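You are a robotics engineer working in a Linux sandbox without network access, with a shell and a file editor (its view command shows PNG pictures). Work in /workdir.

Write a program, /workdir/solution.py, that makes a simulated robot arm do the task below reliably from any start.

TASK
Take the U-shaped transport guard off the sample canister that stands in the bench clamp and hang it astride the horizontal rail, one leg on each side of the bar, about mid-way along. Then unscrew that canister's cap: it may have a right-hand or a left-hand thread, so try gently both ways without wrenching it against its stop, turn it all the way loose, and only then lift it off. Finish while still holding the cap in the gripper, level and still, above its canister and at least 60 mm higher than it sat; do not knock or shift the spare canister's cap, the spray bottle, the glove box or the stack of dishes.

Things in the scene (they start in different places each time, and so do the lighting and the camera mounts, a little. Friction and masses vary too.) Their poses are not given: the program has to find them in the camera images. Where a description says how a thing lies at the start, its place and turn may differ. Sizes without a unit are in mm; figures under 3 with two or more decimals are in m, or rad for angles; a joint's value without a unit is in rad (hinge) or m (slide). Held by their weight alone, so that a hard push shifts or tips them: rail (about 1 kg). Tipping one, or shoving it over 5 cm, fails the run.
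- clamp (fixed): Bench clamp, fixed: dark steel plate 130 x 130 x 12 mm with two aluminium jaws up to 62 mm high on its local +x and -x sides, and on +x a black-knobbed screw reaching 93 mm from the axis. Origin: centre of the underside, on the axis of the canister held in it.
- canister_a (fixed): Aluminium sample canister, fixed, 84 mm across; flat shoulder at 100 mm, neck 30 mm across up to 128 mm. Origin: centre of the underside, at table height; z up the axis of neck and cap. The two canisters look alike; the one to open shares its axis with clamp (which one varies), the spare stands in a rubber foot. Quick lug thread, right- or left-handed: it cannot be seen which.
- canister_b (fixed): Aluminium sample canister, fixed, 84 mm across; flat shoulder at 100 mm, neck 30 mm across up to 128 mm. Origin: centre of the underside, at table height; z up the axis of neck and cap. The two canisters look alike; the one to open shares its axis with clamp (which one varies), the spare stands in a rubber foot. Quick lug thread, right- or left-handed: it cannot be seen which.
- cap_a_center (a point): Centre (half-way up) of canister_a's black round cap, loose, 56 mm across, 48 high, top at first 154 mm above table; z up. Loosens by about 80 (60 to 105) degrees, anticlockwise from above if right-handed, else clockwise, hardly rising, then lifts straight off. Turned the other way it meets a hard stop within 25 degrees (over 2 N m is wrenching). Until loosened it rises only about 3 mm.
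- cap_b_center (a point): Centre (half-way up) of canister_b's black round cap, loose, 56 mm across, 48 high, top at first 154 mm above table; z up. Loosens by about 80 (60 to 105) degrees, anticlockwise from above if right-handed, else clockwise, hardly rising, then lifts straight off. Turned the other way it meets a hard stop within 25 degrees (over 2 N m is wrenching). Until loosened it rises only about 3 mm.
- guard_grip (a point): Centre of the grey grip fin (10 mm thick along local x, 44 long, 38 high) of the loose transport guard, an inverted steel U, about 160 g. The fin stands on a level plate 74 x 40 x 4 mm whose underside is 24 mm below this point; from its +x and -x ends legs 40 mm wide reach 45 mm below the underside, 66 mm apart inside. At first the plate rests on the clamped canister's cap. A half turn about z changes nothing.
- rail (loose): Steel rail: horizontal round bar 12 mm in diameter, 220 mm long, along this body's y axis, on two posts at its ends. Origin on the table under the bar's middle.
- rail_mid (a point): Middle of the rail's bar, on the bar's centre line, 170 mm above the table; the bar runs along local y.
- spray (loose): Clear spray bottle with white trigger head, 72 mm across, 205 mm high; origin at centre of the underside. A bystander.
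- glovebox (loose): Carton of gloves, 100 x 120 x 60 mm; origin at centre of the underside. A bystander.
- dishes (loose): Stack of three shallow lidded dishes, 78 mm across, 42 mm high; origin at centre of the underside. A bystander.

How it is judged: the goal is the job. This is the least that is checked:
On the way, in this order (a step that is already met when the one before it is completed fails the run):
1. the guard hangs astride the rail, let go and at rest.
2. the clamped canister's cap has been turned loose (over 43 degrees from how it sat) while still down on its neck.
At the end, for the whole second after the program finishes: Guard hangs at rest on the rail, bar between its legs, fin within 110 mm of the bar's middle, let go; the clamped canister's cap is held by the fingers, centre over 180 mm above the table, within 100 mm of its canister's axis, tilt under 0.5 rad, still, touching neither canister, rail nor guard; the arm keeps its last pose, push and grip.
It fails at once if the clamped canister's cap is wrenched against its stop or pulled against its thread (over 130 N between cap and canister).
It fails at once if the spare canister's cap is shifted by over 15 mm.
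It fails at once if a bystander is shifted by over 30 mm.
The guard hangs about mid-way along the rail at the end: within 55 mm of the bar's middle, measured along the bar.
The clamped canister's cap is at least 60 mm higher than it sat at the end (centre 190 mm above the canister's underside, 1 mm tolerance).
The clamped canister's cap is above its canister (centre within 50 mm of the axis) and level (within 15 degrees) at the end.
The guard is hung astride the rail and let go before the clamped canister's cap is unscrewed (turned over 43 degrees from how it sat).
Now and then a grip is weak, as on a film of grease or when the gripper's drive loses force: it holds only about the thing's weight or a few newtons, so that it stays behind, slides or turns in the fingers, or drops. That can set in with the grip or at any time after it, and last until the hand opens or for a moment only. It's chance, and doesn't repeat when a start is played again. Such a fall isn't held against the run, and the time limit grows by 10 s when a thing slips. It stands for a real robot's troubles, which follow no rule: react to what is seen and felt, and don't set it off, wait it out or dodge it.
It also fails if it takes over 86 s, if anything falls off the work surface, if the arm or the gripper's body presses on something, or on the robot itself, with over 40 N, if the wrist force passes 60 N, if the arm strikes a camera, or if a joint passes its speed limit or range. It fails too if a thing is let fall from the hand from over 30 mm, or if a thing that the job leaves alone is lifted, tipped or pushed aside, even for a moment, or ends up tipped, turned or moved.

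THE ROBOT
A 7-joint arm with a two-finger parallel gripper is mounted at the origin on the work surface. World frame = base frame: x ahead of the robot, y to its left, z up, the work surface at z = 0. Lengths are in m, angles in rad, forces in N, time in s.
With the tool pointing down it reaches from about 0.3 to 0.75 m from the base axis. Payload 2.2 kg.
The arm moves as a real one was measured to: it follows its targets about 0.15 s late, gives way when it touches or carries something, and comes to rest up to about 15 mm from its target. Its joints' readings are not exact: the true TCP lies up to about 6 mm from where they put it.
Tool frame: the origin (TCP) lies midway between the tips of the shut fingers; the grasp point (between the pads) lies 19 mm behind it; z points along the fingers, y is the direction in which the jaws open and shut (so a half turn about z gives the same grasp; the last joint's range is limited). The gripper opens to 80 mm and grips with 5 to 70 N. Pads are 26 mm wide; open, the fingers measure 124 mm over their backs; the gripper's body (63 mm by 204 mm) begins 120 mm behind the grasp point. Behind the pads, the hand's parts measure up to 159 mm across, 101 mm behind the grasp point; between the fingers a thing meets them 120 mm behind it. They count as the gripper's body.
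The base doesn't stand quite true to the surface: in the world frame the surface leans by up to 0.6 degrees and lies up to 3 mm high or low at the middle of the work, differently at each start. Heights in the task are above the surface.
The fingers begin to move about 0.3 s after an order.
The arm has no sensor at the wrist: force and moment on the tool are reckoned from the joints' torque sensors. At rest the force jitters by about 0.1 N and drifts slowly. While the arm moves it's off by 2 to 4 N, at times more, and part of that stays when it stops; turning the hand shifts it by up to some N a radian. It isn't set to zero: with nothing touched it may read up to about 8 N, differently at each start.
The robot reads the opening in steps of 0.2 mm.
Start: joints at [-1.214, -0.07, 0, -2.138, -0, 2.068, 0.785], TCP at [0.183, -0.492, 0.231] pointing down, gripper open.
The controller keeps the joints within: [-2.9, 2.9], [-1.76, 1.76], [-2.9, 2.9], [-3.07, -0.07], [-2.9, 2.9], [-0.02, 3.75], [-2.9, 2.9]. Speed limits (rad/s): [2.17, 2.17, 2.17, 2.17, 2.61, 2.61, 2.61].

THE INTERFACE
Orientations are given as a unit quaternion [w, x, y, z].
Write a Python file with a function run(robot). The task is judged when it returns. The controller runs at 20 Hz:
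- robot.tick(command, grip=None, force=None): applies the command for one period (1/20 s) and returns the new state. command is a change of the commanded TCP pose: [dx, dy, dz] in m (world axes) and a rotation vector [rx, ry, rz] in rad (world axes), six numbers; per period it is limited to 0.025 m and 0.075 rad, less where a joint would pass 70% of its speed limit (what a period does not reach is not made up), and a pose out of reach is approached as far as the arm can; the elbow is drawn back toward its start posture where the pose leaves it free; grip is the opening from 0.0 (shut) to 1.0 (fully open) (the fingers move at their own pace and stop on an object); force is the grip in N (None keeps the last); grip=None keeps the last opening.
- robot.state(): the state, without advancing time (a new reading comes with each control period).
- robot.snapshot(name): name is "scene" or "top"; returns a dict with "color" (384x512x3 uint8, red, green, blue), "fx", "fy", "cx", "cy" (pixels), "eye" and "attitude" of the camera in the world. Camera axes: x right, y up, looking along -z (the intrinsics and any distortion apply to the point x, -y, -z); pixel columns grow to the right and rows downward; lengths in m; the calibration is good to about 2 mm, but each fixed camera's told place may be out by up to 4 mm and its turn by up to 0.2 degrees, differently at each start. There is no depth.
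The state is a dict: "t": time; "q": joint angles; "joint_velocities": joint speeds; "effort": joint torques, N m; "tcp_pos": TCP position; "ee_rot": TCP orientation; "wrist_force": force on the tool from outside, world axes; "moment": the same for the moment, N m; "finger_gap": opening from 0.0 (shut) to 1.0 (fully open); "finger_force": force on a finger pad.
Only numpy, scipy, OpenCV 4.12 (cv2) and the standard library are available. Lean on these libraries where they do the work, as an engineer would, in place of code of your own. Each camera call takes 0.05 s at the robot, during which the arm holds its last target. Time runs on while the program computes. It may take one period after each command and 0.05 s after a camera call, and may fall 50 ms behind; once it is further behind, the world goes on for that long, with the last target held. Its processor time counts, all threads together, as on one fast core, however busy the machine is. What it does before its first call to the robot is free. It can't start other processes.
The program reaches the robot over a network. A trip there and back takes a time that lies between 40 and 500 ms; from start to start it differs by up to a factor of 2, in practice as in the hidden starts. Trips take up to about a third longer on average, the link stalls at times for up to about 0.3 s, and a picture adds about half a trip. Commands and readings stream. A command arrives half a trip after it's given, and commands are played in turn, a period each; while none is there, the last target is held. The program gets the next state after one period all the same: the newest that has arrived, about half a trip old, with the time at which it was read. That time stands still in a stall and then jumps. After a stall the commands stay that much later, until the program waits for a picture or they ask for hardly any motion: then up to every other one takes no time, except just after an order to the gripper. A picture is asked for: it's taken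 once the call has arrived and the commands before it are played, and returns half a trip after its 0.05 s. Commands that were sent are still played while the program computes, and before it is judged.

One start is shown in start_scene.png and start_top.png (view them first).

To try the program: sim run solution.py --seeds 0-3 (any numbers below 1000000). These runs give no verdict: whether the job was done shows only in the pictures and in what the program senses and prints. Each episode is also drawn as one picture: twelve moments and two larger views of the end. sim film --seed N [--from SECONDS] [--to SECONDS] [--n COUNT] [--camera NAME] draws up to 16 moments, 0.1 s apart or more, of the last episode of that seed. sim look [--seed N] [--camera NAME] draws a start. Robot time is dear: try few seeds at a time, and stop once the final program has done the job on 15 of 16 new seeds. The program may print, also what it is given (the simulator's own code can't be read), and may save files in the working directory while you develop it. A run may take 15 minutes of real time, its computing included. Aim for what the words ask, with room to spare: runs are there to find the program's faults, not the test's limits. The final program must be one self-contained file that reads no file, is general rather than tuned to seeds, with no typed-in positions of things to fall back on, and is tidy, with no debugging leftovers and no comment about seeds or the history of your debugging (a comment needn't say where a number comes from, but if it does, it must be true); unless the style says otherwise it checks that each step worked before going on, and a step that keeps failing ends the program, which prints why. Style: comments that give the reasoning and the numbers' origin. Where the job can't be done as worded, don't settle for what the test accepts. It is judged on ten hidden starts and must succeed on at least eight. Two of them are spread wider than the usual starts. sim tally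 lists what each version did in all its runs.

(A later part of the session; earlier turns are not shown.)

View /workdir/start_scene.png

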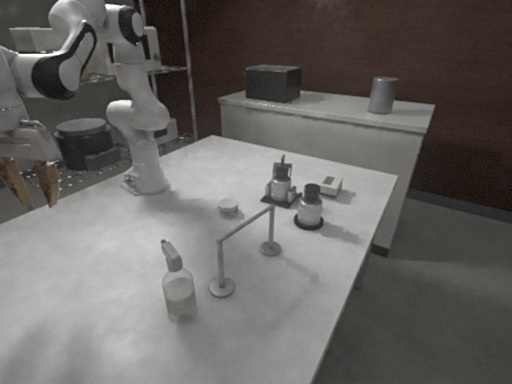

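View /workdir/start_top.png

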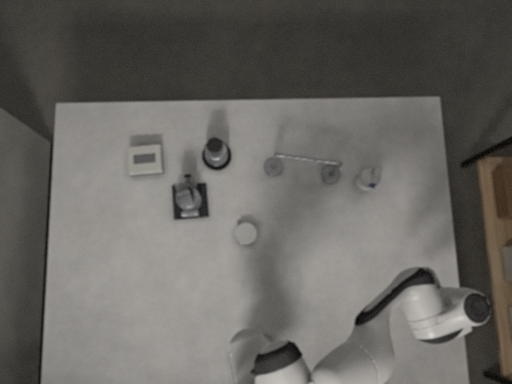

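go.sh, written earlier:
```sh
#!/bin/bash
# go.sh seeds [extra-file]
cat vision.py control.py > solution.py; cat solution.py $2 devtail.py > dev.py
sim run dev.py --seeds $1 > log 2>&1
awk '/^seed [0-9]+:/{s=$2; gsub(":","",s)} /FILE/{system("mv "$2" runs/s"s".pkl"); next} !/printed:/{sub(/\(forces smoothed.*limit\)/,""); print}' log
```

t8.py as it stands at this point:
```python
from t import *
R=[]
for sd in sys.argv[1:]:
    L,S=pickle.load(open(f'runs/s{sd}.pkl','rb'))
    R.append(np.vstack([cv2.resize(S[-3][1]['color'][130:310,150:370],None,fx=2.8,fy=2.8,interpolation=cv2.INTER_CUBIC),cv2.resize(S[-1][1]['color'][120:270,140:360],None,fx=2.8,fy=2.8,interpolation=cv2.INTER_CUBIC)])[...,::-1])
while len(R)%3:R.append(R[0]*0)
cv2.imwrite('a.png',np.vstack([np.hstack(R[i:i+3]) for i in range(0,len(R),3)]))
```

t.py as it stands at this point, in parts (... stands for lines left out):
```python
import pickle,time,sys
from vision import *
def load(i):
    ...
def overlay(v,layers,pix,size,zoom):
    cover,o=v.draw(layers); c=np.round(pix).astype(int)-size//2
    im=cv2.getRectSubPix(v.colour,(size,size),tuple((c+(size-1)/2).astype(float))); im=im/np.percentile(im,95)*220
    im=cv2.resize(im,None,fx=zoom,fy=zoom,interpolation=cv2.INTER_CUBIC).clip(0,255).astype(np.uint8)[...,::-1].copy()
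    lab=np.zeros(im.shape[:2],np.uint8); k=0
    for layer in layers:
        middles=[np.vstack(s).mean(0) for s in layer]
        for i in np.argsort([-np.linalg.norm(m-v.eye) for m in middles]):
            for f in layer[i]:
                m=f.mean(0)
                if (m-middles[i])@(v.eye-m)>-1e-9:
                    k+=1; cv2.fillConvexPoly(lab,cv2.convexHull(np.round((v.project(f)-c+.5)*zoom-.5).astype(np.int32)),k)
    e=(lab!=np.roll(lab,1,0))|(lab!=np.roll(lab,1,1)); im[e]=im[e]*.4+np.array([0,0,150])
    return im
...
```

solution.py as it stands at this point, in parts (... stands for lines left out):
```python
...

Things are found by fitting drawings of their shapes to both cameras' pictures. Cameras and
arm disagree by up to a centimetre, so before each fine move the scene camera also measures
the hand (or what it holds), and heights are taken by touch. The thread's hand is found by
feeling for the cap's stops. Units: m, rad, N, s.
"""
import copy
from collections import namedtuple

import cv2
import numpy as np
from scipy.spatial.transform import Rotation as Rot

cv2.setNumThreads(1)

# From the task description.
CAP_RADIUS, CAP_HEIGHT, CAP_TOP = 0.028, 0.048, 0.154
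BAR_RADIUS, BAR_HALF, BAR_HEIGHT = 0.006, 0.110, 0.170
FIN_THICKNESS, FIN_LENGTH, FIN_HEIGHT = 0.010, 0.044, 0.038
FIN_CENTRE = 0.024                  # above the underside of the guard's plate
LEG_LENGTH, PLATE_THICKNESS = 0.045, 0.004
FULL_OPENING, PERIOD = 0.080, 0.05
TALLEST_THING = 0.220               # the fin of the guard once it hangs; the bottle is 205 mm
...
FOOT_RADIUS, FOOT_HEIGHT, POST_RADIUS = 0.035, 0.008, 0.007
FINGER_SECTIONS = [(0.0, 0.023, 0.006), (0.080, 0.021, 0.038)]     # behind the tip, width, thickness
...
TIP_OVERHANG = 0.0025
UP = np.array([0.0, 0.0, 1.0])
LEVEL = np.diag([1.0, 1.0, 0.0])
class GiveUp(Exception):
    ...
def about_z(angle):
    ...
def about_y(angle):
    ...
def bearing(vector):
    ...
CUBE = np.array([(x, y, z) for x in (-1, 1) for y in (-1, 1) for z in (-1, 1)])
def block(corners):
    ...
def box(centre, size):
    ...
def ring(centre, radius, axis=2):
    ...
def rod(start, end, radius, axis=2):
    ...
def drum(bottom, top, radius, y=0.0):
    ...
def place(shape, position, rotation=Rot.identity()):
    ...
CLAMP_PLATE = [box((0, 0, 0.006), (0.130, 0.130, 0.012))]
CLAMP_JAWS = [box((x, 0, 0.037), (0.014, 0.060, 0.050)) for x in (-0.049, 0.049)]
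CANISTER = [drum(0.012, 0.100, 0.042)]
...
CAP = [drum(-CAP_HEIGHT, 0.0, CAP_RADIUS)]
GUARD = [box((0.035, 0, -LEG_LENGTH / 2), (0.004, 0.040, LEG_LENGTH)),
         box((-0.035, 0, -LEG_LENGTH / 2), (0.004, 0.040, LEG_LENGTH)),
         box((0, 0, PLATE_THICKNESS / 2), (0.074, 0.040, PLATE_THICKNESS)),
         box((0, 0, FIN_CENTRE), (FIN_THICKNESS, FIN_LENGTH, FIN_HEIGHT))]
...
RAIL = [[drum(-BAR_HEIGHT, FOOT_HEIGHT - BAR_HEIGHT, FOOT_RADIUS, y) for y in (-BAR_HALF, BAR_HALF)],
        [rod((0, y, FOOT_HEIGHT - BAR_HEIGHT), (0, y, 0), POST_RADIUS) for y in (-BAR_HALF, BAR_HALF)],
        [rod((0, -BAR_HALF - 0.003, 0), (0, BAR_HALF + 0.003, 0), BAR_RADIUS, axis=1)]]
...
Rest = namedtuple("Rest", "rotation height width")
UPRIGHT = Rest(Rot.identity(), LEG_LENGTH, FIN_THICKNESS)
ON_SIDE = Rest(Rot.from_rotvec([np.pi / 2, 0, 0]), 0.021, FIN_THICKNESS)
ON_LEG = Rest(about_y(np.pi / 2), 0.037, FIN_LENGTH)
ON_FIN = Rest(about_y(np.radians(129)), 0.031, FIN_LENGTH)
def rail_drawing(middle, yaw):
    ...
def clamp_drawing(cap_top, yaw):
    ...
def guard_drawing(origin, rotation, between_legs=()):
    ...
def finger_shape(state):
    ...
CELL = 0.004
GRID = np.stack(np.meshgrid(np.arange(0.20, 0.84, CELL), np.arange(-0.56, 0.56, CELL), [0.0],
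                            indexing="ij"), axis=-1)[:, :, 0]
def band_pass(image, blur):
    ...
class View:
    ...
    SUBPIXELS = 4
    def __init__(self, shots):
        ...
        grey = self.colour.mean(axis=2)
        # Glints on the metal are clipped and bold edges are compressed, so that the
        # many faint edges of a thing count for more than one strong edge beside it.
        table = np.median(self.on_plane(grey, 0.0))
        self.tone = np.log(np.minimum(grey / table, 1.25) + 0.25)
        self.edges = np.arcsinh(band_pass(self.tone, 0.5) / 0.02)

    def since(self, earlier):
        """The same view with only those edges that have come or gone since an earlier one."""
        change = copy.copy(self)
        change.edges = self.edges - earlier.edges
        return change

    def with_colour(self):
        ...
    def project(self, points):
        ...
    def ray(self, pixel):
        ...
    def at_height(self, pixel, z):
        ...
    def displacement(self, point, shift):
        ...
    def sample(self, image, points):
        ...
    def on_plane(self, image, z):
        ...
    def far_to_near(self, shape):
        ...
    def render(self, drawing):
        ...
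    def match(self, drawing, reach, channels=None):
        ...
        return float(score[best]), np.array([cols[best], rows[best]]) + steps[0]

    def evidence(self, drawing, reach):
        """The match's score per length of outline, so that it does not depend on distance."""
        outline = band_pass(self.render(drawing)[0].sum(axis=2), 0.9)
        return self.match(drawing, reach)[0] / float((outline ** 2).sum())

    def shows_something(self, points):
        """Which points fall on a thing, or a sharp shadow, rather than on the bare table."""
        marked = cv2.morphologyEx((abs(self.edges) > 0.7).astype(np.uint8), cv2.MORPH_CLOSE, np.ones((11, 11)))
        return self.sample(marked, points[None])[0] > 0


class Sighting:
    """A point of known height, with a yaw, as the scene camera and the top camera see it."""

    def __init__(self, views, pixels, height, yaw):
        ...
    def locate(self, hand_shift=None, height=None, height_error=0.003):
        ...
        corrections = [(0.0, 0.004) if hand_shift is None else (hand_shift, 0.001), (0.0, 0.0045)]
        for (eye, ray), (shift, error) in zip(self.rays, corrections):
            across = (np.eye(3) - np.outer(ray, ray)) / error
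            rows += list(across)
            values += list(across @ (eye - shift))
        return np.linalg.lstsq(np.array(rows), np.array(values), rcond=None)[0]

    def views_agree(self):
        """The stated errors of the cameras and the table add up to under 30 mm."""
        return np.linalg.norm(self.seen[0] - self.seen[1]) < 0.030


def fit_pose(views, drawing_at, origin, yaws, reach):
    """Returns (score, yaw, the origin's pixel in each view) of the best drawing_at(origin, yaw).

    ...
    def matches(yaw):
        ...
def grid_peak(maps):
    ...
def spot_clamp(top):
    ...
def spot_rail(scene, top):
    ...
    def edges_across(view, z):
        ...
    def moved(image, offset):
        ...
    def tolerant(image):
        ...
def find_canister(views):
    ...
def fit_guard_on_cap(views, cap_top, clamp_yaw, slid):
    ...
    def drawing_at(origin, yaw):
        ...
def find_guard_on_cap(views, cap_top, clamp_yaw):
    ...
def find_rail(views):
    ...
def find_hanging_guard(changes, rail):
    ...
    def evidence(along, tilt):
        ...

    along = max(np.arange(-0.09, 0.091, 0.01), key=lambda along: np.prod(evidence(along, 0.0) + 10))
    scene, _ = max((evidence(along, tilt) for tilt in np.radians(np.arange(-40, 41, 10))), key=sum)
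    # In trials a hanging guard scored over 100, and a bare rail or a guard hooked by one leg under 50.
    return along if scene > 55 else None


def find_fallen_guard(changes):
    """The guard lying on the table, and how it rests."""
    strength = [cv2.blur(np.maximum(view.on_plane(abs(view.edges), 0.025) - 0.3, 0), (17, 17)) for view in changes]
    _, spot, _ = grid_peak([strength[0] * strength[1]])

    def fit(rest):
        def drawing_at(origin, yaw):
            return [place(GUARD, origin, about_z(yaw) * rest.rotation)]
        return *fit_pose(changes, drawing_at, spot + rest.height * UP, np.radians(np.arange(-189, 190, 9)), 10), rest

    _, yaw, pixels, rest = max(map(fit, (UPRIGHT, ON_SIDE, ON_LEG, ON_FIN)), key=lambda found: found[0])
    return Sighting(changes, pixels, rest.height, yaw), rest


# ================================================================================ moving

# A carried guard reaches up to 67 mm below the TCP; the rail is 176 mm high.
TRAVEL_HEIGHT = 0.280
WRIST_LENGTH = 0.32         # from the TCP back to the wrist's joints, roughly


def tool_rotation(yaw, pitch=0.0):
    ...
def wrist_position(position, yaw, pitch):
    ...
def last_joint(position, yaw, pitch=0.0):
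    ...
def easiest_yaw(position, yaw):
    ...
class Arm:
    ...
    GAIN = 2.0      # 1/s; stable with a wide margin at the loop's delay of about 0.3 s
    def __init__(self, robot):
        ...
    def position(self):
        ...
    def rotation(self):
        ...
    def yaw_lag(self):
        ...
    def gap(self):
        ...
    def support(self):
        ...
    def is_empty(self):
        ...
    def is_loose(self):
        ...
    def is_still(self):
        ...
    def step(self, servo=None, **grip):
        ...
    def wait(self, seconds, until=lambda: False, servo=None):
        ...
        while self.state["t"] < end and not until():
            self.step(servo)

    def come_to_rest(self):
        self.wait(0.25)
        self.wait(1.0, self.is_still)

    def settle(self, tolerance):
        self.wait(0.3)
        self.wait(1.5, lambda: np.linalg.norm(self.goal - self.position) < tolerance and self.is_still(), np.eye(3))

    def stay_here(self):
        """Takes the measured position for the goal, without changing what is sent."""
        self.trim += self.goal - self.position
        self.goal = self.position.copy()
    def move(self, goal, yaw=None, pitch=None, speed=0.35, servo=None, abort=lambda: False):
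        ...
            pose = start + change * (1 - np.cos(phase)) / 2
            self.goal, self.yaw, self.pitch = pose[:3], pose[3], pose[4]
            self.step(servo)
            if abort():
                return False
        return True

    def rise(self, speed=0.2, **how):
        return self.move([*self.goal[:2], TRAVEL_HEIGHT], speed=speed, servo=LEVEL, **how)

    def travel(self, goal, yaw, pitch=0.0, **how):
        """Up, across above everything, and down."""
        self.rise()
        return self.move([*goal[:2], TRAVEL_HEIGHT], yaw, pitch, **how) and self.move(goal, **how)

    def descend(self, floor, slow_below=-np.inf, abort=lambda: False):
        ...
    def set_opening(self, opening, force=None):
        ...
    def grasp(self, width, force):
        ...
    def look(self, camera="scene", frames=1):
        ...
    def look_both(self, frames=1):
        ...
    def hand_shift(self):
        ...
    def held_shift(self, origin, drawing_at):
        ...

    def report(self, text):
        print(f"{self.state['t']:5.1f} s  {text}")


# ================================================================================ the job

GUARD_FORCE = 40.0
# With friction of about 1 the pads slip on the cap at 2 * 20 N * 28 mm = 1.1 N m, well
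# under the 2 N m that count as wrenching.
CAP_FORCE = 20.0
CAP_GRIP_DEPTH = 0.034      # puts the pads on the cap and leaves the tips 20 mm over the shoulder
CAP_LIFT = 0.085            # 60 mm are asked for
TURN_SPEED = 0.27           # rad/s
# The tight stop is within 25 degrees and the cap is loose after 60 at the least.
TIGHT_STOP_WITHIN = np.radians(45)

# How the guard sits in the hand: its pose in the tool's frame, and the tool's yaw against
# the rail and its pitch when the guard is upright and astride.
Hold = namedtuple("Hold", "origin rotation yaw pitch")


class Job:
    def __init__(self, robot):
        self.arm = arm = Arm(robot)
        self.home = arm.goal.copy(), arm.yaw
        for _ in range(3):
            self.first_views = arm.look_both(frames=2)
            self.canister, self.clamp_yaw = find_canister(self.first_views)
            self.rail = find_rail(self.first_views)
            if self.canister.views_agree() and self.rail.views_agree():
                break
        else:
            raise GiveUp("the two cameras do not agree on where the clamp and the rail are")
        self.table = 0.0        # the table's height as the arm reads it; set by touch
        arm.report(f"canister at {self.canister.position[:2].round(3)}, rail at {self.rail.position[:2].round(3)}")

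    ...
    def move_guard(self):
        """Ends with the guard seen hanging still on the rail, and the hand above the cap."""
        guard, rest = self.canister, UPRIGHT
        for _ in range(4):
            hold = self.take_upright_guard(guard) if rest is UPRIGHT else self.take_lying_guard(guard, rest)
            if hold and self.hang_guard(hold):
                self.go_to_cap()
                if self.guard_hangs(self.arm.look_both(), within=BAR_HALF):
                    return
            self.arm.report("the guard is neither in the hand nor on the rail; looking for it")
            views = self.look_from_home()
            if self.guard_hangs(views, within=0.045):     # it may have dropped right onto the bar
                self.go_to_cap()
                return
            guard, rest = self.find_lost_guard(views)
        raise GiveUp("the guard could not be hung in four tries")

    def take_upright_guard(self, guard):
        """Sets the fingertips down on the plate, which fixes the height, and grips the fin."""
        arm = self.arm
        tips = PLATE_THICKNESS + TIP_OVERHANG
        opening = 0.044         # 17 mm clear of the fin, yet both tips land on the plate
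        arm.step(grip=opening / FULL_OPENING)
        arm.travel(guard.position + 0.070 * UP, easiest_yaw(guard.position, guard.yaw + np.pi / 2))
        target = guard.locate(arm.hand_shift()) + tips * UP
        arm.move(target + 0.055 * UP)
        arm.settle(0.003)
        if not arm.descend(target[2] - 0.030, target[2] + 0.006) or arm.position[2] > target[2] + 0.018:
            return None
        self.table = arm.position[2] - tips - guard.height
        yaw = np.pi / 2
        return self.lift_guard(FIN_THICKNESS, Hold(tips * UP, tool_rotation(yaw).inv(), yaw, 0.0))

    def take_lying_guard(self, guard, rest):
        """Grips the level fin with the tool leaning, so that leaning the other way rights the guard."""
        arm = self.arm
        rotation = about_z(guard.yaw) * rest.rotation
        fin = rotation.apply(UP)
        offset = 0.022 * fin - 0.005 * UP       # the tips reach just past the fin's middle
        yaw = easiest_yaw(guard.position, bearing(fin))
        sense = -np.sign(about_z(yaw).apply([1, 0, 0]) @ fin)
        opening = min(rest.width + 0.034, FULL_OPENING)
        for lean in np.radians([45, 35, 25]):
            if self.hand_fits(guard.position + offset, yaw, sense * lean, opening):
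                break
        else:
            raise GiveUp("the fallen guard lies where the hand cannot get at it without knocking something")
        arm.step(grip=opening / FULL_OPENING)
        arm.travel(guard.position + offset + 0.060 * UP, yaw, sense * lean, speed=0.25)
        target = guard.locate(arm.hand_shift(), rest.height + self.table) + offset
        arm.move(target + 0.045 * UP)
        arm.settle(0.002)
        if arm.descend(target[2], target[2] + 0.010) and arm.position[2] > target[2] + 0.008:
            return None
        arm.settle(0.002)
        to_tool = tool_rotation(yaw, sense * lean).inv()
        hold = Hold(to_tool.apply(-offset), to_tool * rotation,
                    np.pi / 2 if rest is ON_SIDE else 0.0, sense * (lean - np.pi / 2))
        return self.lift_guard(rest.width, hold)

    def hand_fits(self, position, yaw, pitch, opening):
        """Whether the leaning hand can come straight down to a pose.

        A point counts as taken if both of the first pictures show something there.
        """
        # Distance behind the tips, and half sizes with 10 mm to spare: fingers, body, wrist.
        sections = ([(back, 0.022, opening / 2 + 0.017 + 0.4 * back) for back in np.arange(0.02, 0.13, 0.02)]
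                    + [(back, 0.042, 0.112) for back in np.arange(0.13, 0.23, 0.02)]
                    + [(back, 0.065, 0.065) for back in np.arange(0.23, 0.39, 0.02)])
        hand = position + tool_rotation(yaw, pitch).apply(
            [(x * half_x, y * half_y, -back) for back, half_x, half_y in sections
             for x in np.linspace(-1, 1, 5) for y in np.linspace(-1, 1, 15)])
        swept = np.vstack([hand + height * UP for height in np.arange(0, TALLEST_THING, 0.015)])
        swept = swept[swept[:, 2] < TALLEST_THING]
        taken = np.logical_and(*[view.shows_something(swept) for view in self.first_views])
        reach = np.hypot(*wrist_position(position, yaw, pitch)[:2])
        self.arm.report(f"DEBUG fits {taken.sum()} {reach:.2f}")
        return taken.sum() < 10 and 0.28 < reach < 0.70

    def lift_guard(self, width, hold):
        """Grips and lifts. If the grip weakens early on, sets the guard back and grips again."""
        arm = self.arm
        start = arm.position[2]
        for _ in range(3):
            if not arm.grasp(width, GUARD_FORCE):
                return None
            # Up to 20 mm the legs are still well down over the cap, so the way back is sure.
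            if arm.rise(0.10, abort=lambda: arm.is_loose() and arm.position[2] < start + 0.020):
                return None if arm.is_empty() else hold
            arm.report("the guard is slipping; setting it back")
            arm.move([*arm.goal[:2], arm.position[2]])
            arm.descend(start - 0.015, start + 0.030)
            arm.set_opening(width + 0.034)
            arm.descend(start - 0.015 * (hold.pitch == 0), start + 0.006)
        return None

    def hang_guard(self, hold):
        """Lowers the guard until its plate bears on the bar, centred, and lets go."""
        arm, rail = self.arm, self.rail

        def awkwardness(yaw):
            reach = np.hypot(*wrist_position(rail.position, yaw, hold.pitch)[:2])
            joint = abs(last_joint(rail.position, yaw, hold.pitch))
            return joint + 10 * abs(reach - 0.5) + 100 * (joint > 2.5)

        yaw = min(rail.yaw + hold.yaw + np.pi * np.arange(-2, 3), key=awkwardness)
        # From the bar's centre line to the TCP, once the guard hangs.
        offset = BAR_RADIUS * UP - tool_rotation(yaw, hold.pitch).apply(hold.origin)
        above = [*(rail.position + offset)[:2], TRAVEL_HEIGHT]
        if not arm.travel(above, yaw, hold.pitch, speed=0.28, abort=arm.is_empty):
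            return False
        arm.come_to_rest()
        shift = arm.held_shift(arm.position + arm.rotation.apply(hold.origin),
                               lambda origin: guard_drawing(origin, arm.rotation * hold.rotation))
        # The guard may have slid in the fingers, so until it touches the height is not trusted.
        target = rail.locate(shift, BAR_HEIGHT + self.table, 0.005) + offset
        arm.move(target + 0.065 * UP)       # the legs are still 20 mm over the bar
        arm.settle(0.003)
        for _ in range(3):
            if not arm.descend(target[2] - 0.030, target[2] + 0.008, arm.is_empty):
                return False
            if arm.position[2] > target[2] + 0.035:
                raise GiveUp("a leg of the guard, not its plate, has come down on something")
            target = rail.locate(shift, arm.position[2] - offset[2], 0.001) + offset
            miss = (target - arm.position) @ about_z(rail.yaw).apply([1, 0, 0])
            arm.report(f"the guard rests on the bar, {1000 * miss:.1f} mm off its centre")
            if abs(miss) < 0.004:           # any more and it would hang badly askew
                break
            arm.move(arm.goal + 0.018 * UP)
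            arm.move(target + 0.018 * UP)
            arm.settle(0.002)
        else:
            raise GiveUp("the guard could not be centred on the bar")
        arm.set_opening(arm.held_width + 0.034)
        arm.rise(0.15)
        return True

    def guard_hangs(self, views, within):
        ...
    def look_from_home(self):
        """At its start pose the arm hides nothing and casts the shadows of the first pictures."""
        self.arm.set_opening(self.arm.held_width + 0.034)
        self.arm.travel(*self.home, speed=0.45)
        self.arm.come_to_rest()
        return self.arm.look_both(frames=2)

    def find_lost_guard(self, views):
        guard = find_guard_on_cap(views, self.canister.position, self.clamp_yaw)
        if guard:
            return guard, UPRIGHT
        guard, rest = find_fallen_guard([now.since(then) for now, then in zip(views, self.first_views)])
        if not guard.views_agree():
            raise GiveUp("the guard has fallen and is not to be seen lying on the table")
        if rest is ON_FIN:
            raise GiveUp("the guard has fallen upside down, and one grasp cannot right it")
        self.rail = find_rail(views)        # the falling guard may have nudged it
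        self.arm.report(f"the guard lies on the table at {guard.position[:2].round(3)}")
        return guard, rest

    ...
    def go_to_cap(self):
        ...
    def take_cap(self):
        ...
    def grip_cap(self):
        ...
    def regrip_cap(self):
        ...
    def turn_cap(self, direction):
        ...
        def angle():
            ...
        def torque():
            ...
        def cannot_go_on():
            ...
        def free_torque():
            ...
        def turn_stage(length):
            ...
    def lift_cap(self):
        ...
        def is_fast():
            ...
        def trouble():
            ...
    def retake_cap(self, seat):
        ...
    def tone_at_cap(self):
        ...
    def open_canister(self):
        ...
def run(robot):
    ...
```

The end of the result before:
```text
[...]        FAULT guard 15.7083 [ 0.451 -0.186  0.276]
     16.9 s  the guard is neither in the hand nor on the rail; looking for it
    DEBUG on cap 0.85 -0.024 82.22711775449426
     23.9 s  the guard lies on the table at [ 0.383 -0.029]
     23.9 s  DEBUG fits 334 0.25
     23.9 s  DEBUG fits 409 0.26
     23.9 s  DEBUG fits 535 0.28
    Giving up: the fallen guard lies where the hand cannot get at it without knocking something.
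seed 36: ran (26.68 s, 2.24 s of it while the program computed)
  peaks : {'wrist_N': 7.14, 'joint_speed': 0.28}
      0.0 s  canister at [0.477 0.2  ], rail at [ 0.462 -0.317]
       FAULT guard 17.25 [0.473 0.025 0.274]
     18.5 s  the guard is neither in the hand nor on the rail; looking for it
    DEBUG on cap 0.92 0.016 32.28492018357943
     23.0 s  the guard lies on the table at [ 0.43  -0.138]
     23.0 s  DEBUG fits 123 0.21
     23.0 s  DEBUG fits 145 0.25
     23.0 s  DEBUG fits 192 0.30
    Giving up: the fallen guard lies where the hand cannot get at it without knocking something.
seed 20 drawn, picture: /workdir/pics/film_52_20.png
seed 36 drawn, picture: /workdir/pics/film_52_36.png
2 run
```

```bash
cd /workdir; python3 - <<'E'
s=open('solution.py').read()
def rep(a,b):
    global s
    assert a in s,a
    s=s.replace(a,b)
a=s.index("    def take_lying_guard("); b=s.index("    def lift_guard(")
s=s[:a]+'''    def take_lying_guard(self, guard, rest):
        """Grips the level fin with the tool leaning 45 degrees; leaning as far the other way rights it.

        Where there is no room to lean, the guard is first taken from above to a clear place.
        """
        arm = self.arm
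        opening = rest.width + FIN_CLEARANCE
        fin = (about_z(guard.yaw) * rest.rotation).apply(UP)
        for lean in (RIGHTING_LEAN, 0.0, 0.3):
            pose = lying_grasp(guard.position, fin, lean)
            if self.hand_fits(*pose, opening):
                break
        else:
            raise GiveUp("the fallen guard lies where the hand cannot get at it without knocking something")
        arm.step(grip=opening / FULL_OPENING)
        arm.travel(pose[0] + 0.065 * UP, *pose[1:])
        origin = guard.locate(arm.hand_shift(), rest.height + self.table)
        hold = self.grip_lying_guard(origin, fin, rest, lean)
        if not hold or lean == RIGHTING_LEAN:
            return hold

        origin, fin = self.clear_place(origin, opening)
        position, yaw, pitch = lying_grasp(origin, fin, lean)
        yaw += np.pi * np.round((hold.fin_yaw(fin) - yaw) / np.pi) if False else 0
        return None

'''+s[b:]
open('/dev/null','w').write(s)
E
python3 - <<'E'
s=open('/workdir/solution.py').read()
def rep(a,b):
    global s
    assert a in s,a
    s=s.replace(a,b)
a=s.index("    def take_lying_guard("); b=s.index("    def lift_guard(")
s=s[:a]+'''    def take_lying_guard(self, guard, rest):
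        """Grips the level fin with the tool leaning 45 degrees; leaning as far the other way rights it.

        Where there is no room to lean, the guard is first taken from above to a clear place.
        """
        arm = self.arm
        opening = rest.width + FIN_CLEARANCE
        fin = bearing((about_z(guard.yaw) * rest.rotation).apply(UP))
        for lean in (RIGHTING_LEAN, 0.0, 0.3, -0.2):
            position, yaw, pitch = lying_grasp(guard.position, fin, lean)
            if self.hand_fits(position, yaw, pitch, opening):
                break
        else:
            raise GiveUp("the fallen guard lies where the hand cannot get at it without knocking something")
        arm.step(grip=opening / FULL_OPENING)
        arm.travel(position + 0.060 * UP, yaw, pitch)
        origin = guard.locate(arm.hand_shift(), rest.height + self.table)
        position = position + origin - guard.position
        arm.move(position + 0.045 * UP)
        if not self.grip_lying_guard(position, rest):
            return None
        if lean != RIGHTING_LEAN:
            origin, turn = self.clear_place(origin, fin, yaw, opening)
            fin, yaw = fin + turn, yaw + turn
            position, _, _ = lying_grasp(origin, fin, lean)
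            if not arm.travel(position + 0.025 * UP, yaw, pitch, abort=arm.is_empty):
                return None
            arm.descend(position[2] - 0.020, position[2] + 0.005, arm.is_empty)
            arm.set_opening(opening)
            # The open fingers lean over about the fin without leaving it.
            position, _, pitch = lying_grasp(origin, fin, RIGHTING_LEAN, yaw)
            arm.move(position + 0.008 * UP, yaw, pitch)
            if not self.grip_lying_guard(position, rest):
                return None
        fin_at_rest = bearing(rest.rotation.apply(UP))
        to_tool = tool_rotation(yaw, pitch).inv()
        return Hold(to_tool.apply(origin - position), to_tool * about_z(fin - fin_at_rest) * rest.rotation,
                    np.pi / 2 if rest is ON_SIDE else 0.0, -pitch)

    def grip_lying_guard(self, position, rest):
        arm = self.arm
        arm.settle(0.003, LEVEL)
        if arm.descend(position[2], position[2] + 0.004) and arm.position[2] > position[2] + 0.008:
            return False
        arm.settle(0.004)
        return self.lift_guard(rest.width, speed=0.25)

    def hand_fits(self, position, yaw, pitch, opening):
        """Whether the hand can come straight down to a pose.

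        A point counts as taken if both of the first pictures show something there.
        """
        # Distance behind the tips, and half sizes with 5 to 10 mm to spare: fingers, body, wrist.
        sections = ([(back, 0.018, opening / 2 + 0.011 + 0.4 * min(back, 0.08)) for back in np.arange(0.02, 0.13, 0.02)]
                    + [(back, 0.042, 0.112) for back in np.arange(0.13, 0.23, 0.02)]
                    + [(back, 0.065, 0.065) for back in np.arange(0.23, 0.39, 0.02)])
        if not 0.28 < np.hypot(*wrist_position(position, yaw, pitch)[:2]) < 0.70:
            return False
        backs, half_x, half_y = np.array(sections).T[..., None]
        x, y = np.mgrid[-1:1:5j, -1:1:15j].reshape(2, -1)
        hand = np.stack(np.broadcast_arrays(x * half_x, y * half_y, -backs), axis=-1).reshape(-1, 3)
        hand = position + tool_rotation(yaw, pitch).apply(hand)
        swept = np.vstack([hand + height * UP for height in np.arange(0, TALLEST_THING, 0.015)])
        swept = swept[swept[:, 2] < TALLEST_THING]
        taken = np.logical_and(*[view.shows_something(swept) for view in self.first_views])
        return taken.sum() < 10         # a few points are noise

    def clear_place(self, origin, fin, yaw, opening):
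        """The nearest place, and turn, at which the lying guard leaves room for the leaning hand."""
        spots = GRID[::10, ::10].reshape(-1, 3) + origin[2] * UP
        reach = np.hypot(spots[:, 0], spots[:, 1])
        spots = spots[(reach > 0.36) & (reach < 0.62)]
        around = np.vstack([ring(0.0, radius) for radius in (0.02, 0.04, 0.06, 0.075)])
        for spot in sorted(spots, key=lambda spot: np.linalg.norm(spot - origin)):
            if self.first_views[1].shows_something(spot + around).any():
                continue
            for turn in sorted(np.radians(np.arange(-150, 151, 30)), key=abs):
                poses = [lying_grasp(spot, fin + turn, lean, yaw + turn) for lean in (RIGHTING_LEAN, 0.4, 0.0)]
                if all(abs(last_joint(*pose)) < 2.2 and self.hand_fits(*pose, opening) for pose in poses):
                    return spot, turn
        raise GiveUp("there is no clear place on the table at which to right the fallen guard")

'''+s[b:]
a=s.index("    def lift_guard("); b=s.index("    def hang_guard(")
s=s[:a]+'''    def lift_guard(self, width, speed):
        """Grips the fin and lifts. If the grip weakens early on, sets the guard back and grips again."""
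        arm = self.arm
        start = arm.position[2]
        for _ in range(3):
            if not arm.grasp(width, GUARD_FORCE):
                return False
            # Up to 20 mm the legs are still well down over the cap, so the way back is sure.
            if arm.rise(speed, abort=lambda: arm.is_loose() and arm.position[2] < start + 0.020):
                return not arm.is_empty()
            arm.report("the guard is slipping; setting it back")
            arm.move([*arm.goal[:2], arm.position[2]])
            arm.descend(start - 0.005, start + 0.030)
            arm.set_opening(width + FIN_CLEARANCE)
            arm.descend(start - 0.005, start + 0.006)
        return False

'''+s[b:]
rep('''        yaw = np.pi / 2
        return self.lift_guard(FIN_THICKNESS, Hold(tips * UP, tool_rotation(yaw).inv(), yaw, 0.0))''','''        if not self.lift_guard(FIN_THICKNESS, speed=0.11):
            return None
        return Hold(tips * UP, tool_rotation(np.pi / 2).inv(), np.pi / 2, 0.0)''')
rep('''        opening = 0.044         # 17 mm clear of the fin, yet both tips land on the plate
        arm.step(grip=opening / FULL_OPENING)''','''        arm.step(grip=(FIN_THICKNESS + FIN_CLEARANCE) / FULL_OPENING)''')
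s=s.replace("held_width + 0.034","held_width + FIN_CLEARANCE")
rep("GUARD_FORCE = 40.0\n","GUARD_FORCE = 40.0\nFIN_CLEARANCE = 0.034       # 17 mm on each side of the fin, yet both tips land on the plate\nRIGHTING_LEAN = np.pi / 4\n")
rep('''class Job:''','''def lying_grasp(origin, fin, lean, yaw=None):
    """The tool's pose on a lying guard whose fin points along the bearing `fin`."""
    position = origin + about_z(fin).apply([0.023, 0, -0.005])      # just past the fin's middle
    if yaw is None:
        yaw = easiest_yaw(position, fin)
    return position, yaw, -lean * np.sign(np.cos(yaw - fin))


class Job:''')
rep('''    def shows_something(self, points):
        """Which points fall on a thing, or a sharp shadow, rather than on the bare table."""
        marked = cv2.morphologyEx((abs(self.edges) > 0.7).astype(np.uint8), cv2.MORPH_CLOSE, np.ones((11, 11)))
        return self.sample(marked, points[None])[0] > 0
''','''    @cached_property
    def clutter(self):
        return cv2.morphologyEx((abs(self.edges) > 0.7).astype(np.uint8), cv2.MORPH_CLOSE, np.ones((11, 11)))

    def shows_something(self, points):
        """Which points fall on a thing, or a sharp shadow, rather than on the bare table."""
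        return self.sample(self.clutter, points[None])[0] > 0
''')
rep("from collections import namedtuple\n","from collections import namedtuple\nfrom functools import cached_property\n")
rep('''    def settle(self, tolerance):
        self.wait(0.3)
        self.wait(1.5, lambda: np.linalg.norm(self.goal - self.position) < tolerance and self.is_still(), np.eye(3))''','''    def settle(self, tolerance, axes=np.eye(3)):
        """Trims until the hand is within `tolerance` of its goal along the given axes."""
        self.wait(0.3)
        self.wait(1.5, lambda: np.linalg.norm(axes @ (self.goal - self.position)) < tolerance, axes)''')
s=s.replace("        arm.settle(0.003)\n        if not arm.descend(target[2] - 0.030, target[2] + 0.006)","        arm.settle(0.004, LEVEL)\n        if not arm.descend(target[2] - 0.030, target[2] + 0.006)")
rep("        arm.settle(0.003)\n        for _ in range(3):\n            if not arm.descend","        arm.settle(0.004, LEVEL)\n        for _ in range(3):\n            if not arm.descend")
rep("            arm.settle(0.003)\n            if not arm.descend(self.cap_top","            arm.settle(0.003, LEVEL)\n            if not arm.descend(self.cap_top")
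rep("            arm.move(target + 0.018 * UP)\n            arm.settle(0.002)","            arm.move(target + 0.018 * UP)\n            arm.settle(0.002, LEVEL)")
rep('''        self.rise()
        return self.move([*goal''','''        if self.goal[2] < TRAVEL_HEIGHT - 0.001:
            self.rise(0.3)
        return self.move([*goal''')
rep("def rise(self, speed=0.2, **how)","def rise(self, speed, **how)")
rep('''            views = self.look_from_home()
''','''            lost_at = self.arm.position
            views = self.look_from_home()
''')
rep("self.find_lost_guard(views)","self.find_lost_guard(views, lost_at)")
rep('''    def find_lost_guard(self, views):
        guard = find_guard_on_cap(views, self.canister.position, self.clamp_yaw)
        if guard:
            return guard, UPRIGHT
''','''    def find_lost_guard(self, views, lost_at):
        if np.linalg.norm(LEVEL @ (lost_at - self.canister.position)) < 0.12:
            guard = find_guard_on_cap(views, self.canister.position, self.clamp_yaw)
            if guard:
                return guard, UPRIGHT
''')
open('/workdir/solution.py','w').write(s)
E
cat > t16.py <<'E'
from solution import *
import pickle,time,sys,t
T=[]
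for sd in sys.argv[1:]:
    L,S=pickle.load(open(f'runs/s{sd}.pkl','rb')); B=[View([S[k][1],S[k+1][1]]) for k in(0,2)]
    k=[i for i in range(4,len(S)-3) if [x[0] for x in S[i:i+4]]==['scene','scene','top','top']][0]
    N=[View([S[j][1],S[j+1][1]]) for j in(k,k+2)]; C=[n.since(b) for n,b in zip(N,B)]
    j=Job.__new__(Job); j.first_views=B; t0=time.time()
    g,r=find_fallen_guard(C); fin=bearing((about_z(g.yaw)*r.rotation).apply(UP)); t1=time.time()
    ok=[j.hand_fits(*lying_grasp(g.position,fin,l),r.width+.034) for l in (RIGHTING_LEAN,0,.3,-.2)]
    print(sd,r[1:],g.position.round(3),round(np.degrees(fin)),np.array(ok),j.clear_place(g.position,fin,lying_grasp(g.position,fin,0)[1],r.width+.034),round(t1-t0,2),round(time.time()-t1,2))
    T.append(np.vstack([t.overlay(t.View([S[q][1]]),[place(GUARD,a,about_z(g.yaw)*r.rotation)],v.project(a),70,4) for v,a,q in zip(N,g.seen,(k,k+2))]))
cv2.imwrite('a.png',np.hstack(T))
E
sed -i 's/cover,o=v.draw(layers); //' t.py; OPENBLAS_NUM_THREADS=1 python3 t16.py 20 36 21 22 24 25
```

View /workdir/a.png

```text
20 (0.021, 0.01) [ 0.383 -0.029  0.018] 136 [False False False False] (array([ 0.56     , -0.2      ,  0.0177669]), np.float64(0.5235987755982988)) 1.02 0.16
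36 (0.021, 0.01) [ 0.43  -0.138  0.025] 170 [False False False False] (array([0.44      , 0.04      , 0.02519947]), np.float64(1.0471975511965976)) 1.18 0.02
21 (0.037, 0.044) [ 0.48  -0.072  0.037] -165 [False  True  True False] (array([4.80000000e-01, 4.44089210e-16, 3.65288723e-02]), np.float64(-1.0471975511965976)) 1.05 0.01
22 (0.021, 0.01) [0.516 0.004 0.02 ] 144 [False False False  True] (array([ 0.28      , -0.28      ,  0.02031214]), np.float64(2.6179938779914944)) 0.92 0.07
24 (0.037, 0.044) [0.422 0.104 0.035] -4 [False  True False  True] (array([0.4       , 0.16      , 0.03512331]), np.float64(2.0943951023931953)) 0.65 0.01
25 (0.021, 0.01) [ 0.344 -0.108  0.02 ] 28 [False False False False] (array([ 0.28      , -0.36      ,  0.02002232]), np.float64(-1.0471975511965976)) 0.61 0.04
```

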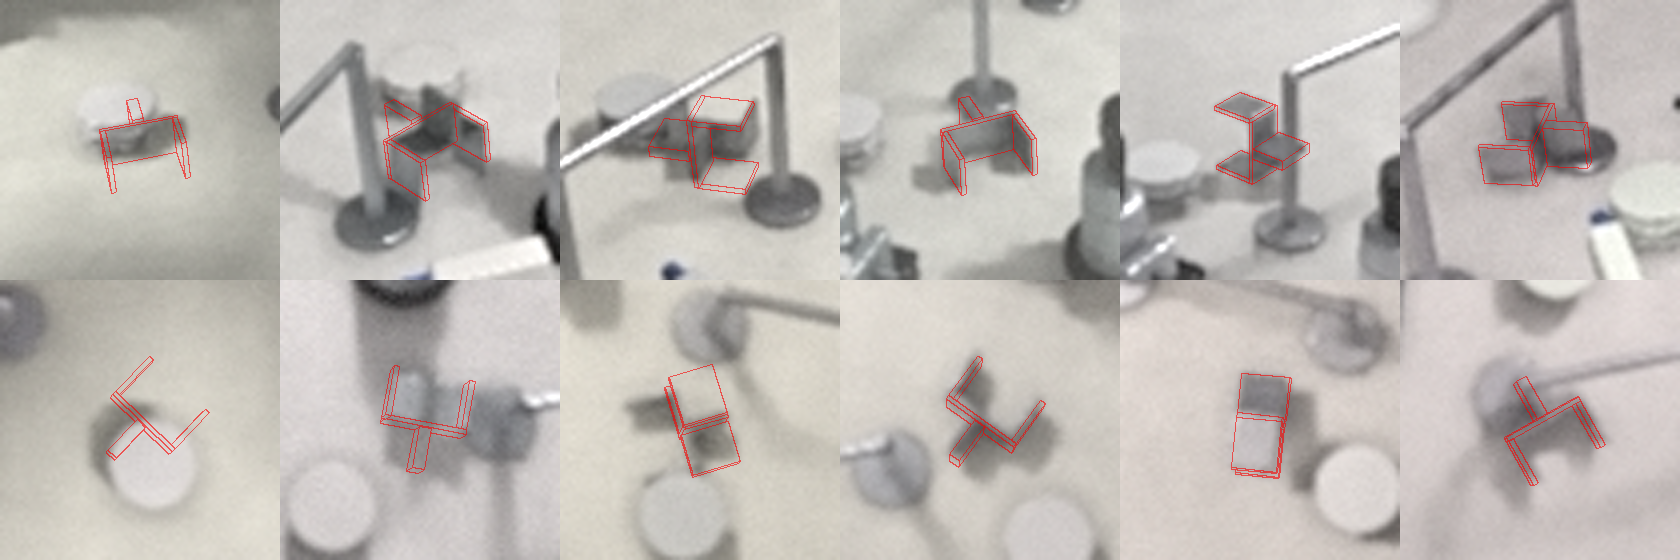

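```bash
cd /workdir; cat > t17.py <<'E'
from solution import *
import pickle,time,sys,t
T=[]
for sd in sys.argv[1:]:
    L,S=pickle.load(open(f'runs/s{sd}.pkl','rb')); B=[View([S[k][1],S[k+1][1]]) for k in(0,2)]
    k=[i for i in range(4,len(S)-3) if [x[0] for x in S[i:i+4]]==['scene','scene','top','top']][0]
    N=[View([S[j][1],S[j+1][1]]) for j in(k,k+2)]; C=[n.since(b) for n,b in zip(N,B)]
    strength = [cv2.blur(np.maximum(view.on_plane(abs(view.edges), 0.025) - 0.3, 0), (17, 17)) for view in C]
    M=strength[0]*strength[1]
    for pk in range(2):
        _,spot,val=grid_peak([M]); M[np.linalg.norm(GRID-spot,axis=2)<.07]=0
        for name,V in(('diff',C),('now',N)):
            o=[]
            for rest in (UPRIGHT, ON_SIDE, ON_LEG, ON_FIN):
                f=fit_pose(V,lambda a,y:[place(GUARD,a,about_z(y)*rest.rotation)],spot+rest.height*UP,np.radians(np.arange(-189,190,9)),10)
                s=Sighting(V,f[2],rest.height,f[1]); o.append('%4d(%4.0f,%2.0f)'%(f[0],np.degrees(f[1]),1e3*np.linalg.norm(s.seen[0]-s.seen[1])))
            print(sd,spot[:2].round(2),round(val,2),name,*o)
    T.append(np.vstack([cv2.resize(cv2.getRectSubPix(v.colour,(100,100),tuple(v.project(grid_peak([strength[0]*strength[1]])[1]))),(400,400),interpolation=cv2.INTER_CUBIC)[...,::-1]*1.3 for v in N]))
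cv2.imwrite('a.png',np.hstack(T[:3]).clip(0,255).astype(np.uint8))
E
OPENBLAS_NUM_THREADS=1 python3 t17.py 20 36 21 22 24 25
```

View /workdir/a.png

```text
20 [ 0.41 -0.01] 0.72 diff  302( -62,67)  339(-134,25)  338(-155,61)  333( -57,25)
20 [ 0.41 -0.01] 0.72 now  187(-133,75)  271(-136,19)  210(-137,64)  196(  44,30)
20 [0.68 0.11] 0.57 diff  367(-146,35)  471(  35,14)  405(-140,52)  378( -52,57)
20 [0.68 0.11] 0.57 now  384(-143,21)  476(  36, 8)  476(  36,61)  452(  90,12)
36 [ 0.44 -0.15] 0.33 diff  428(-108,10)  455(-100,27)  388(  79,52)  387(  81,41)
36 [ 0.44 -0.15] 0.33 now  410(-110, 9)  429( -92,27)  316( -89,34)  341(  84,40)
36 [ 0.45 -0.22] 0.14 diff  229(-102,27)  250(-105,23)  270(  77,33)  216(-148,15)
36 [ 0.45 -0.22] 0.14 now  334(-170,84)  343( -80,61)  286(  12,12)  345(  17,26)
21 [ 0.47 -0.05] 0.48 diff  368(-166,51)  440(  16, 7)  460(-165, 7)  353( -70,47)
21 [ 0.47 -0.05] 0.48 now  433( -79,43)  508(  15, 7)  475( 107, 9)  453(-174,52)
21 [0.66 0.32] 0.06 diff  731( -43,123)  469( -42,142)  606( 133,107)  606( -61,95)
21 [0.66 0.32] 0.06 now  611( -35,28)  630( -26,81)  600(  65,78)  546( 161,69)
22 [0.54 0.01] 0.43 diff  337(-120, 4)  605(-126, 8)  365( 143,58)  413( -36,70)
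22 [0.54 0.01] 0.43 now  354(-120,32)  589(-126, 3)  376( -41,49)  363( -38,68)
22 [ 0.52 -0.06] 0.13 diff  280(-117,35)  415(-123,46)  319(  53,35)  265(-122,39)
22 [ 0.52 -0.06] 0.13 now  305(-118,35)  440(-121,57)  328(  54,20)  310(-121,40)
24 [0.43 0.1 ] 0.45 diff  301(-101,45)  335(  86,29)  660(  -4,13)  294(-189,13)
24 [0.43 0.1 ] 0.45 now  441(-105,89)  385( -90,62)  679(  -3,14)  333(-189,83)
24 [0.41 0.04] 0.11 diff  274(-163,59)  504(-162,87)  391(   2,26)  263(  37,72)
24 [0.41 0.04] 0.11 now  305(-132,56)  326(  61,27)  442(  -0,106)  323(  26,84)
25 [ 0.34 -0.12] 0.51 diff  415(-119,74)  457( 118, 7)  386(  35,27)  383( -57,45)
25 [ 0.34 -0.12] 0.51 now  301(-173,120)  348( -81,75)  315(-145,32)  395(-147,83)
25 [ 0.29 -0.07] 0.08 diff  279(-145,36)  380(  37, 5)  351(-146,23)  313(-147, 7)
25 [ 0.29 -0.07] 0.08 now  330(-163,68)  326(-153,109)  267(-144,28)  367(-160,64)
```

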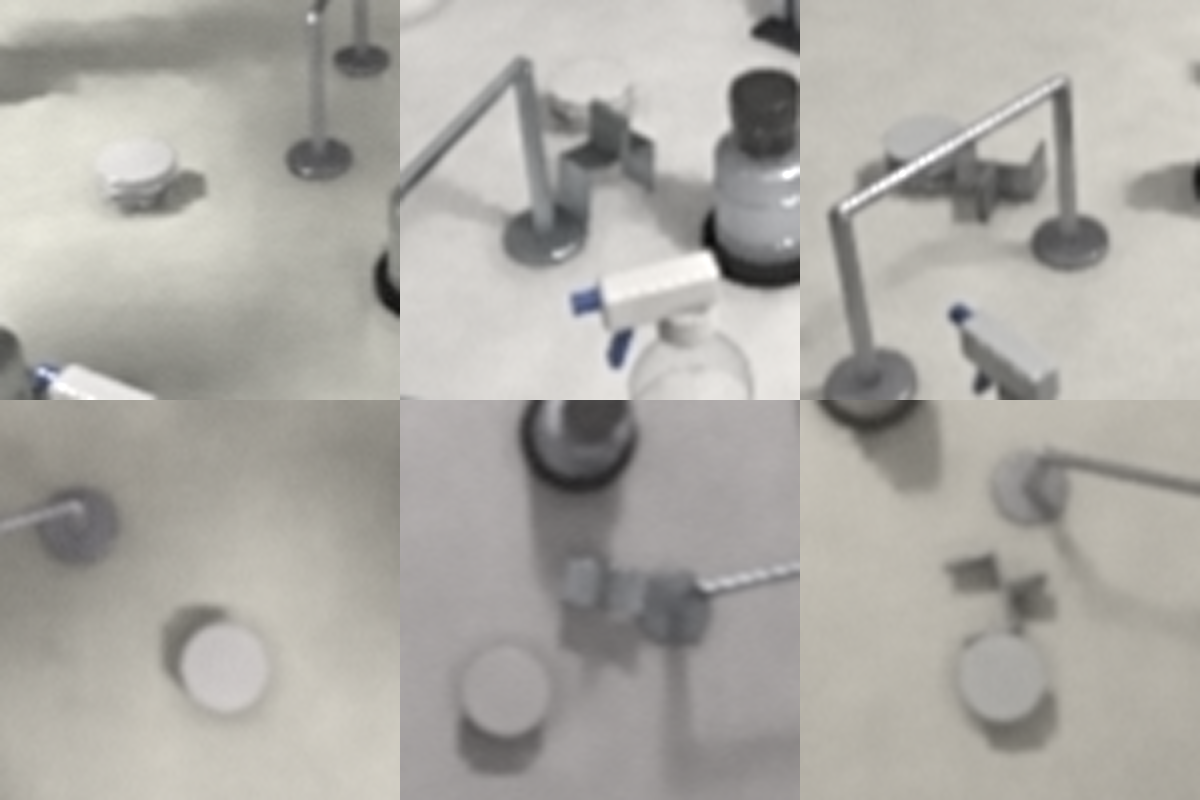

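```bash
cd /workdir; python3 - <<'E'
s=open('/workdir/solution.py').read()
def rep(a,b):
    global s
    assert a in s,a
    s=s.replace(a,b)
a=s.index("def find_fallen_guard("); b=s.index("# ================================================================================ moving")
s=s[:a]+'''def find_fallen_guard(views, earlier):
    """The guard on the table and how it rests; None if no pose fits both views."""
    strength = [cv2.blur(np.maximum(now.on_plane(abs(now.since(then).edges), 0.025) - 0.3, 0), (17, 17))
                for now, then in zip(views, earlier)]
    change = strength[0] * strength[1]
    # It may have pushed something on its way, so a second strong change is tried as well.
    _, first, peak = grid_peak([change])
    _, second, lesser = grid_peak([change * (np.linalg.norm(GRID - first, axis=2) > 0.07)])
    # Taking the old edges off in full would print those now hidden onto the guard.
    views = [now.since(then, share=0.5) for now, then in zip(views, earlier)]
    found = []
    for spot in [first, second] if lesser > 0.5 * peak else [first]:
        for rest in (UPRIGHT, ON_SIDE, ON_LEG, ON_FIN):
            score, yaw, pixels = fit_pose(views, lambda at, yaw: [place(GUARD, at, about_z(yaw) * rest.rotation)],
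                                          spot + rest.height * UP, np.radians(np.arange(-189, 190, 9)), 10)
            guard = Sighting(views, pixels, rest.height, yaw)
            if guard.disagreement() < 0.020:
                found.append((score, guard, rest))
    return max(found, key=lambda fit: fit[0])[1:] if found else None


'''+s[b:]
rep("def since(self, earlier):","def since(self, earlier, share=1.0):"); rep("self.edges - earlier.edges","self.edges - share * earlier.edges")
rep('''    def views_agree(self):
        """The stated errors of the cameras and the table add up to under 30 mm."""
        return np.linalg.norm(self.seen[0] - self.seen[1]) < 0.030''','''    def disagreement(self):
        """How far apart the two cameras put the point; up to 18 mm for right fits in trials."""
        return np.linalg.norm(self.seen[0] - self.seen[1])''')
rep("if self.canister.views_agree() and self.rail.views_agree():","if max(self.canister.disagreement(), self.rail.disagreement()) < 0.035:")
rep('''        guard, rest = find_fallen_guard([now.since(then) for now, then in zip(views, self.first_views)])
        if not guard.views_agree():
            raise GiveUp("the guard has fallen and is not to be seen lying on the table")
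''','''        fallen = find_fallen_guard(views, self.first_views)
        if fallen is None:
            raise GiveUp("the guard has fallen and is not to be seen lying on the table")
        guard, rest = fallen
''')
open('/workdir/solution.py','w').write(s)
E
sed -i 's/find_fallen_guard(C)/find_fallen_guard(N,B)/' t16.py; OPENBLAS_NUM_THREADS=1 python3 t16.py 20 36 21 22 24 25;  ./go.sh 37-40 f_e.py | grep -v "DEBUG [0-9]"
```

View /workdir/a.png

```text
20 (0.021, 0.01) [0.674 0.111 0.021] -53 [False False False False] (array([0.28      , 0.32      , 0.02115983]), np.float64(-2.0943951023931953)) 1.16 0.1
36 (0.045, 0.01) [ 0.45  -0.141  0.046] 0 [False False False False] (array([ 0.36      , -0.32      ,  0.04599885]), np.float64(-1.5707963267948966)) 0.62 0.03
21 (0.021, 0.01) [ 0.472 -0.053  0.022] -75 [False False False False] (array([4.80000000e-01, 4.44089210e-16, 2.19816464e-02]), np.float64(-2.6179938779914944)) 0.58 0.01
22 (0.021, 0.01) [0.516 0.004 0.02 ] 144 [False False False  True] (array([ 0.28      , -0.28      ,  0.02031214]), np.float64(2.6179938779914944)) 0.59 0.06
24 (0.037, 0.044) [0.422 0.103 0.035] -4 [False  True False  True] (array([0.4       , 0.16      , 0.03505824]), np.float64(2.0943951023931953)) 0.54 0.01
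25 (0.021, 0.01) [ 0.344 -0.108  0.02 ] 28 [False False False False] (array([ 0.28     , -0.36     ,  0.0201449]), np.float64(-1.0471975511965976)) 0.57 0.03
seed 37: ran (67.67 s, 3.14 s of it while the program computed)
  peaks : {'wrist_N': 10.97, 'joint_speed': 0.32}
      0.0 s  canister at [ 0.438 -0.297], rail at [0.443 0.18 ]
       FAULT guard 12.3917 [ 0.442 -0.13   0.274]
     13.6 s  the guard is neither in the hand nor on the rail; looking for it
     19.8 s  the guard lies on the table at [0.542 0.041]
     41.1 s  the guard rests on the bar, 2.0 mm off its centre
     47.4 s  the guard hangs still, 0 mm from the bar's middle
     52.4 s  holding the cap; the hand was 2.6 mm off its axis DEBUG [ 0.0013 -0.0022  0.    ]
     63.3 s  turned +113 degrees, to a stop
     66.3 s  the cap is up by 85 mm DEBUG slide -0.0046
     66.3 s  done: the guard is on the rail and the cap is held above its canister
seed 38: ran (51.94 s, 2.41 s of it while the program computed)
  peaks : {'wrist_N': 23.56, 'joint_speed': 0.32}
      0.0 s  canister at [0.432 0.107], rail at [ 0.58 -0.3 ]
     12.5 s  the grip is weak; gripping again
     15.3 s  the guard is slipping; setting it back
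     19.5 s  the guard is neither in the hand nor on the rail; looking for it
    DEBUG on cap 1.27 0.0 -2.1999129493743714
       FAULT guard 41.2583 [ 0.485 -0.064  0.273]
     42.4 s  the guard is neither in the hand nor on the rail; looking for it
     49.3 s  the guard lies on the table at [ 0.203 -0.332]
    Giving up: the fallen guard lies where the hand cannot get at it without knocking something.
seed 39: ran (28.83 s, 1.47 s of it while the program computed)
  peaks : {'wrist_N': 8.89, 'joint_speed': 0.28}
      0.0 s  canister at [ 0.471 -0.122], rail at [0.568 0.208]
       FAULT guard 14.9667 [0.514 0.052 0.272]
     18.8 s  the guard is neither in the hand nor on the rail; looking for it
    Giving up: the guard has fallen upside down, and one grasp cannot right it.
seed 40: ran (29.75 s, 2.43 s of it while the program computed)
  peaks : {'wrist_N': 7.33, 'joint_speed': 0.33}
      0.0 s  canister at [ 0.519 -0.182], rail at [0.436 0.334]
     11.4 s  the grip is weak; gripping again
     13.4 s  the grip is weak; gripping again
       FAULT guard 18.3 [ 0.494 -0.007  0.274]
     19.4 s  the guard is neither in the hand nor on the rail; looking for it
     26.2 s  the guard lies on the table at [0.563 0.206]
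    Giving up: the fallen guard lies where the hand cannot get at it without knocking something.
seed 37 drawn, picture: /workdir/pics/film_56_37.png
seed 38 drawn, picture: /workdir/pics/film_56_38.png
seed 39 drawn, picture: /workdir/pics/film_56_39.png
seed 40 drawn, picture: /workdir/pics/film_56_40.png
4 run
```

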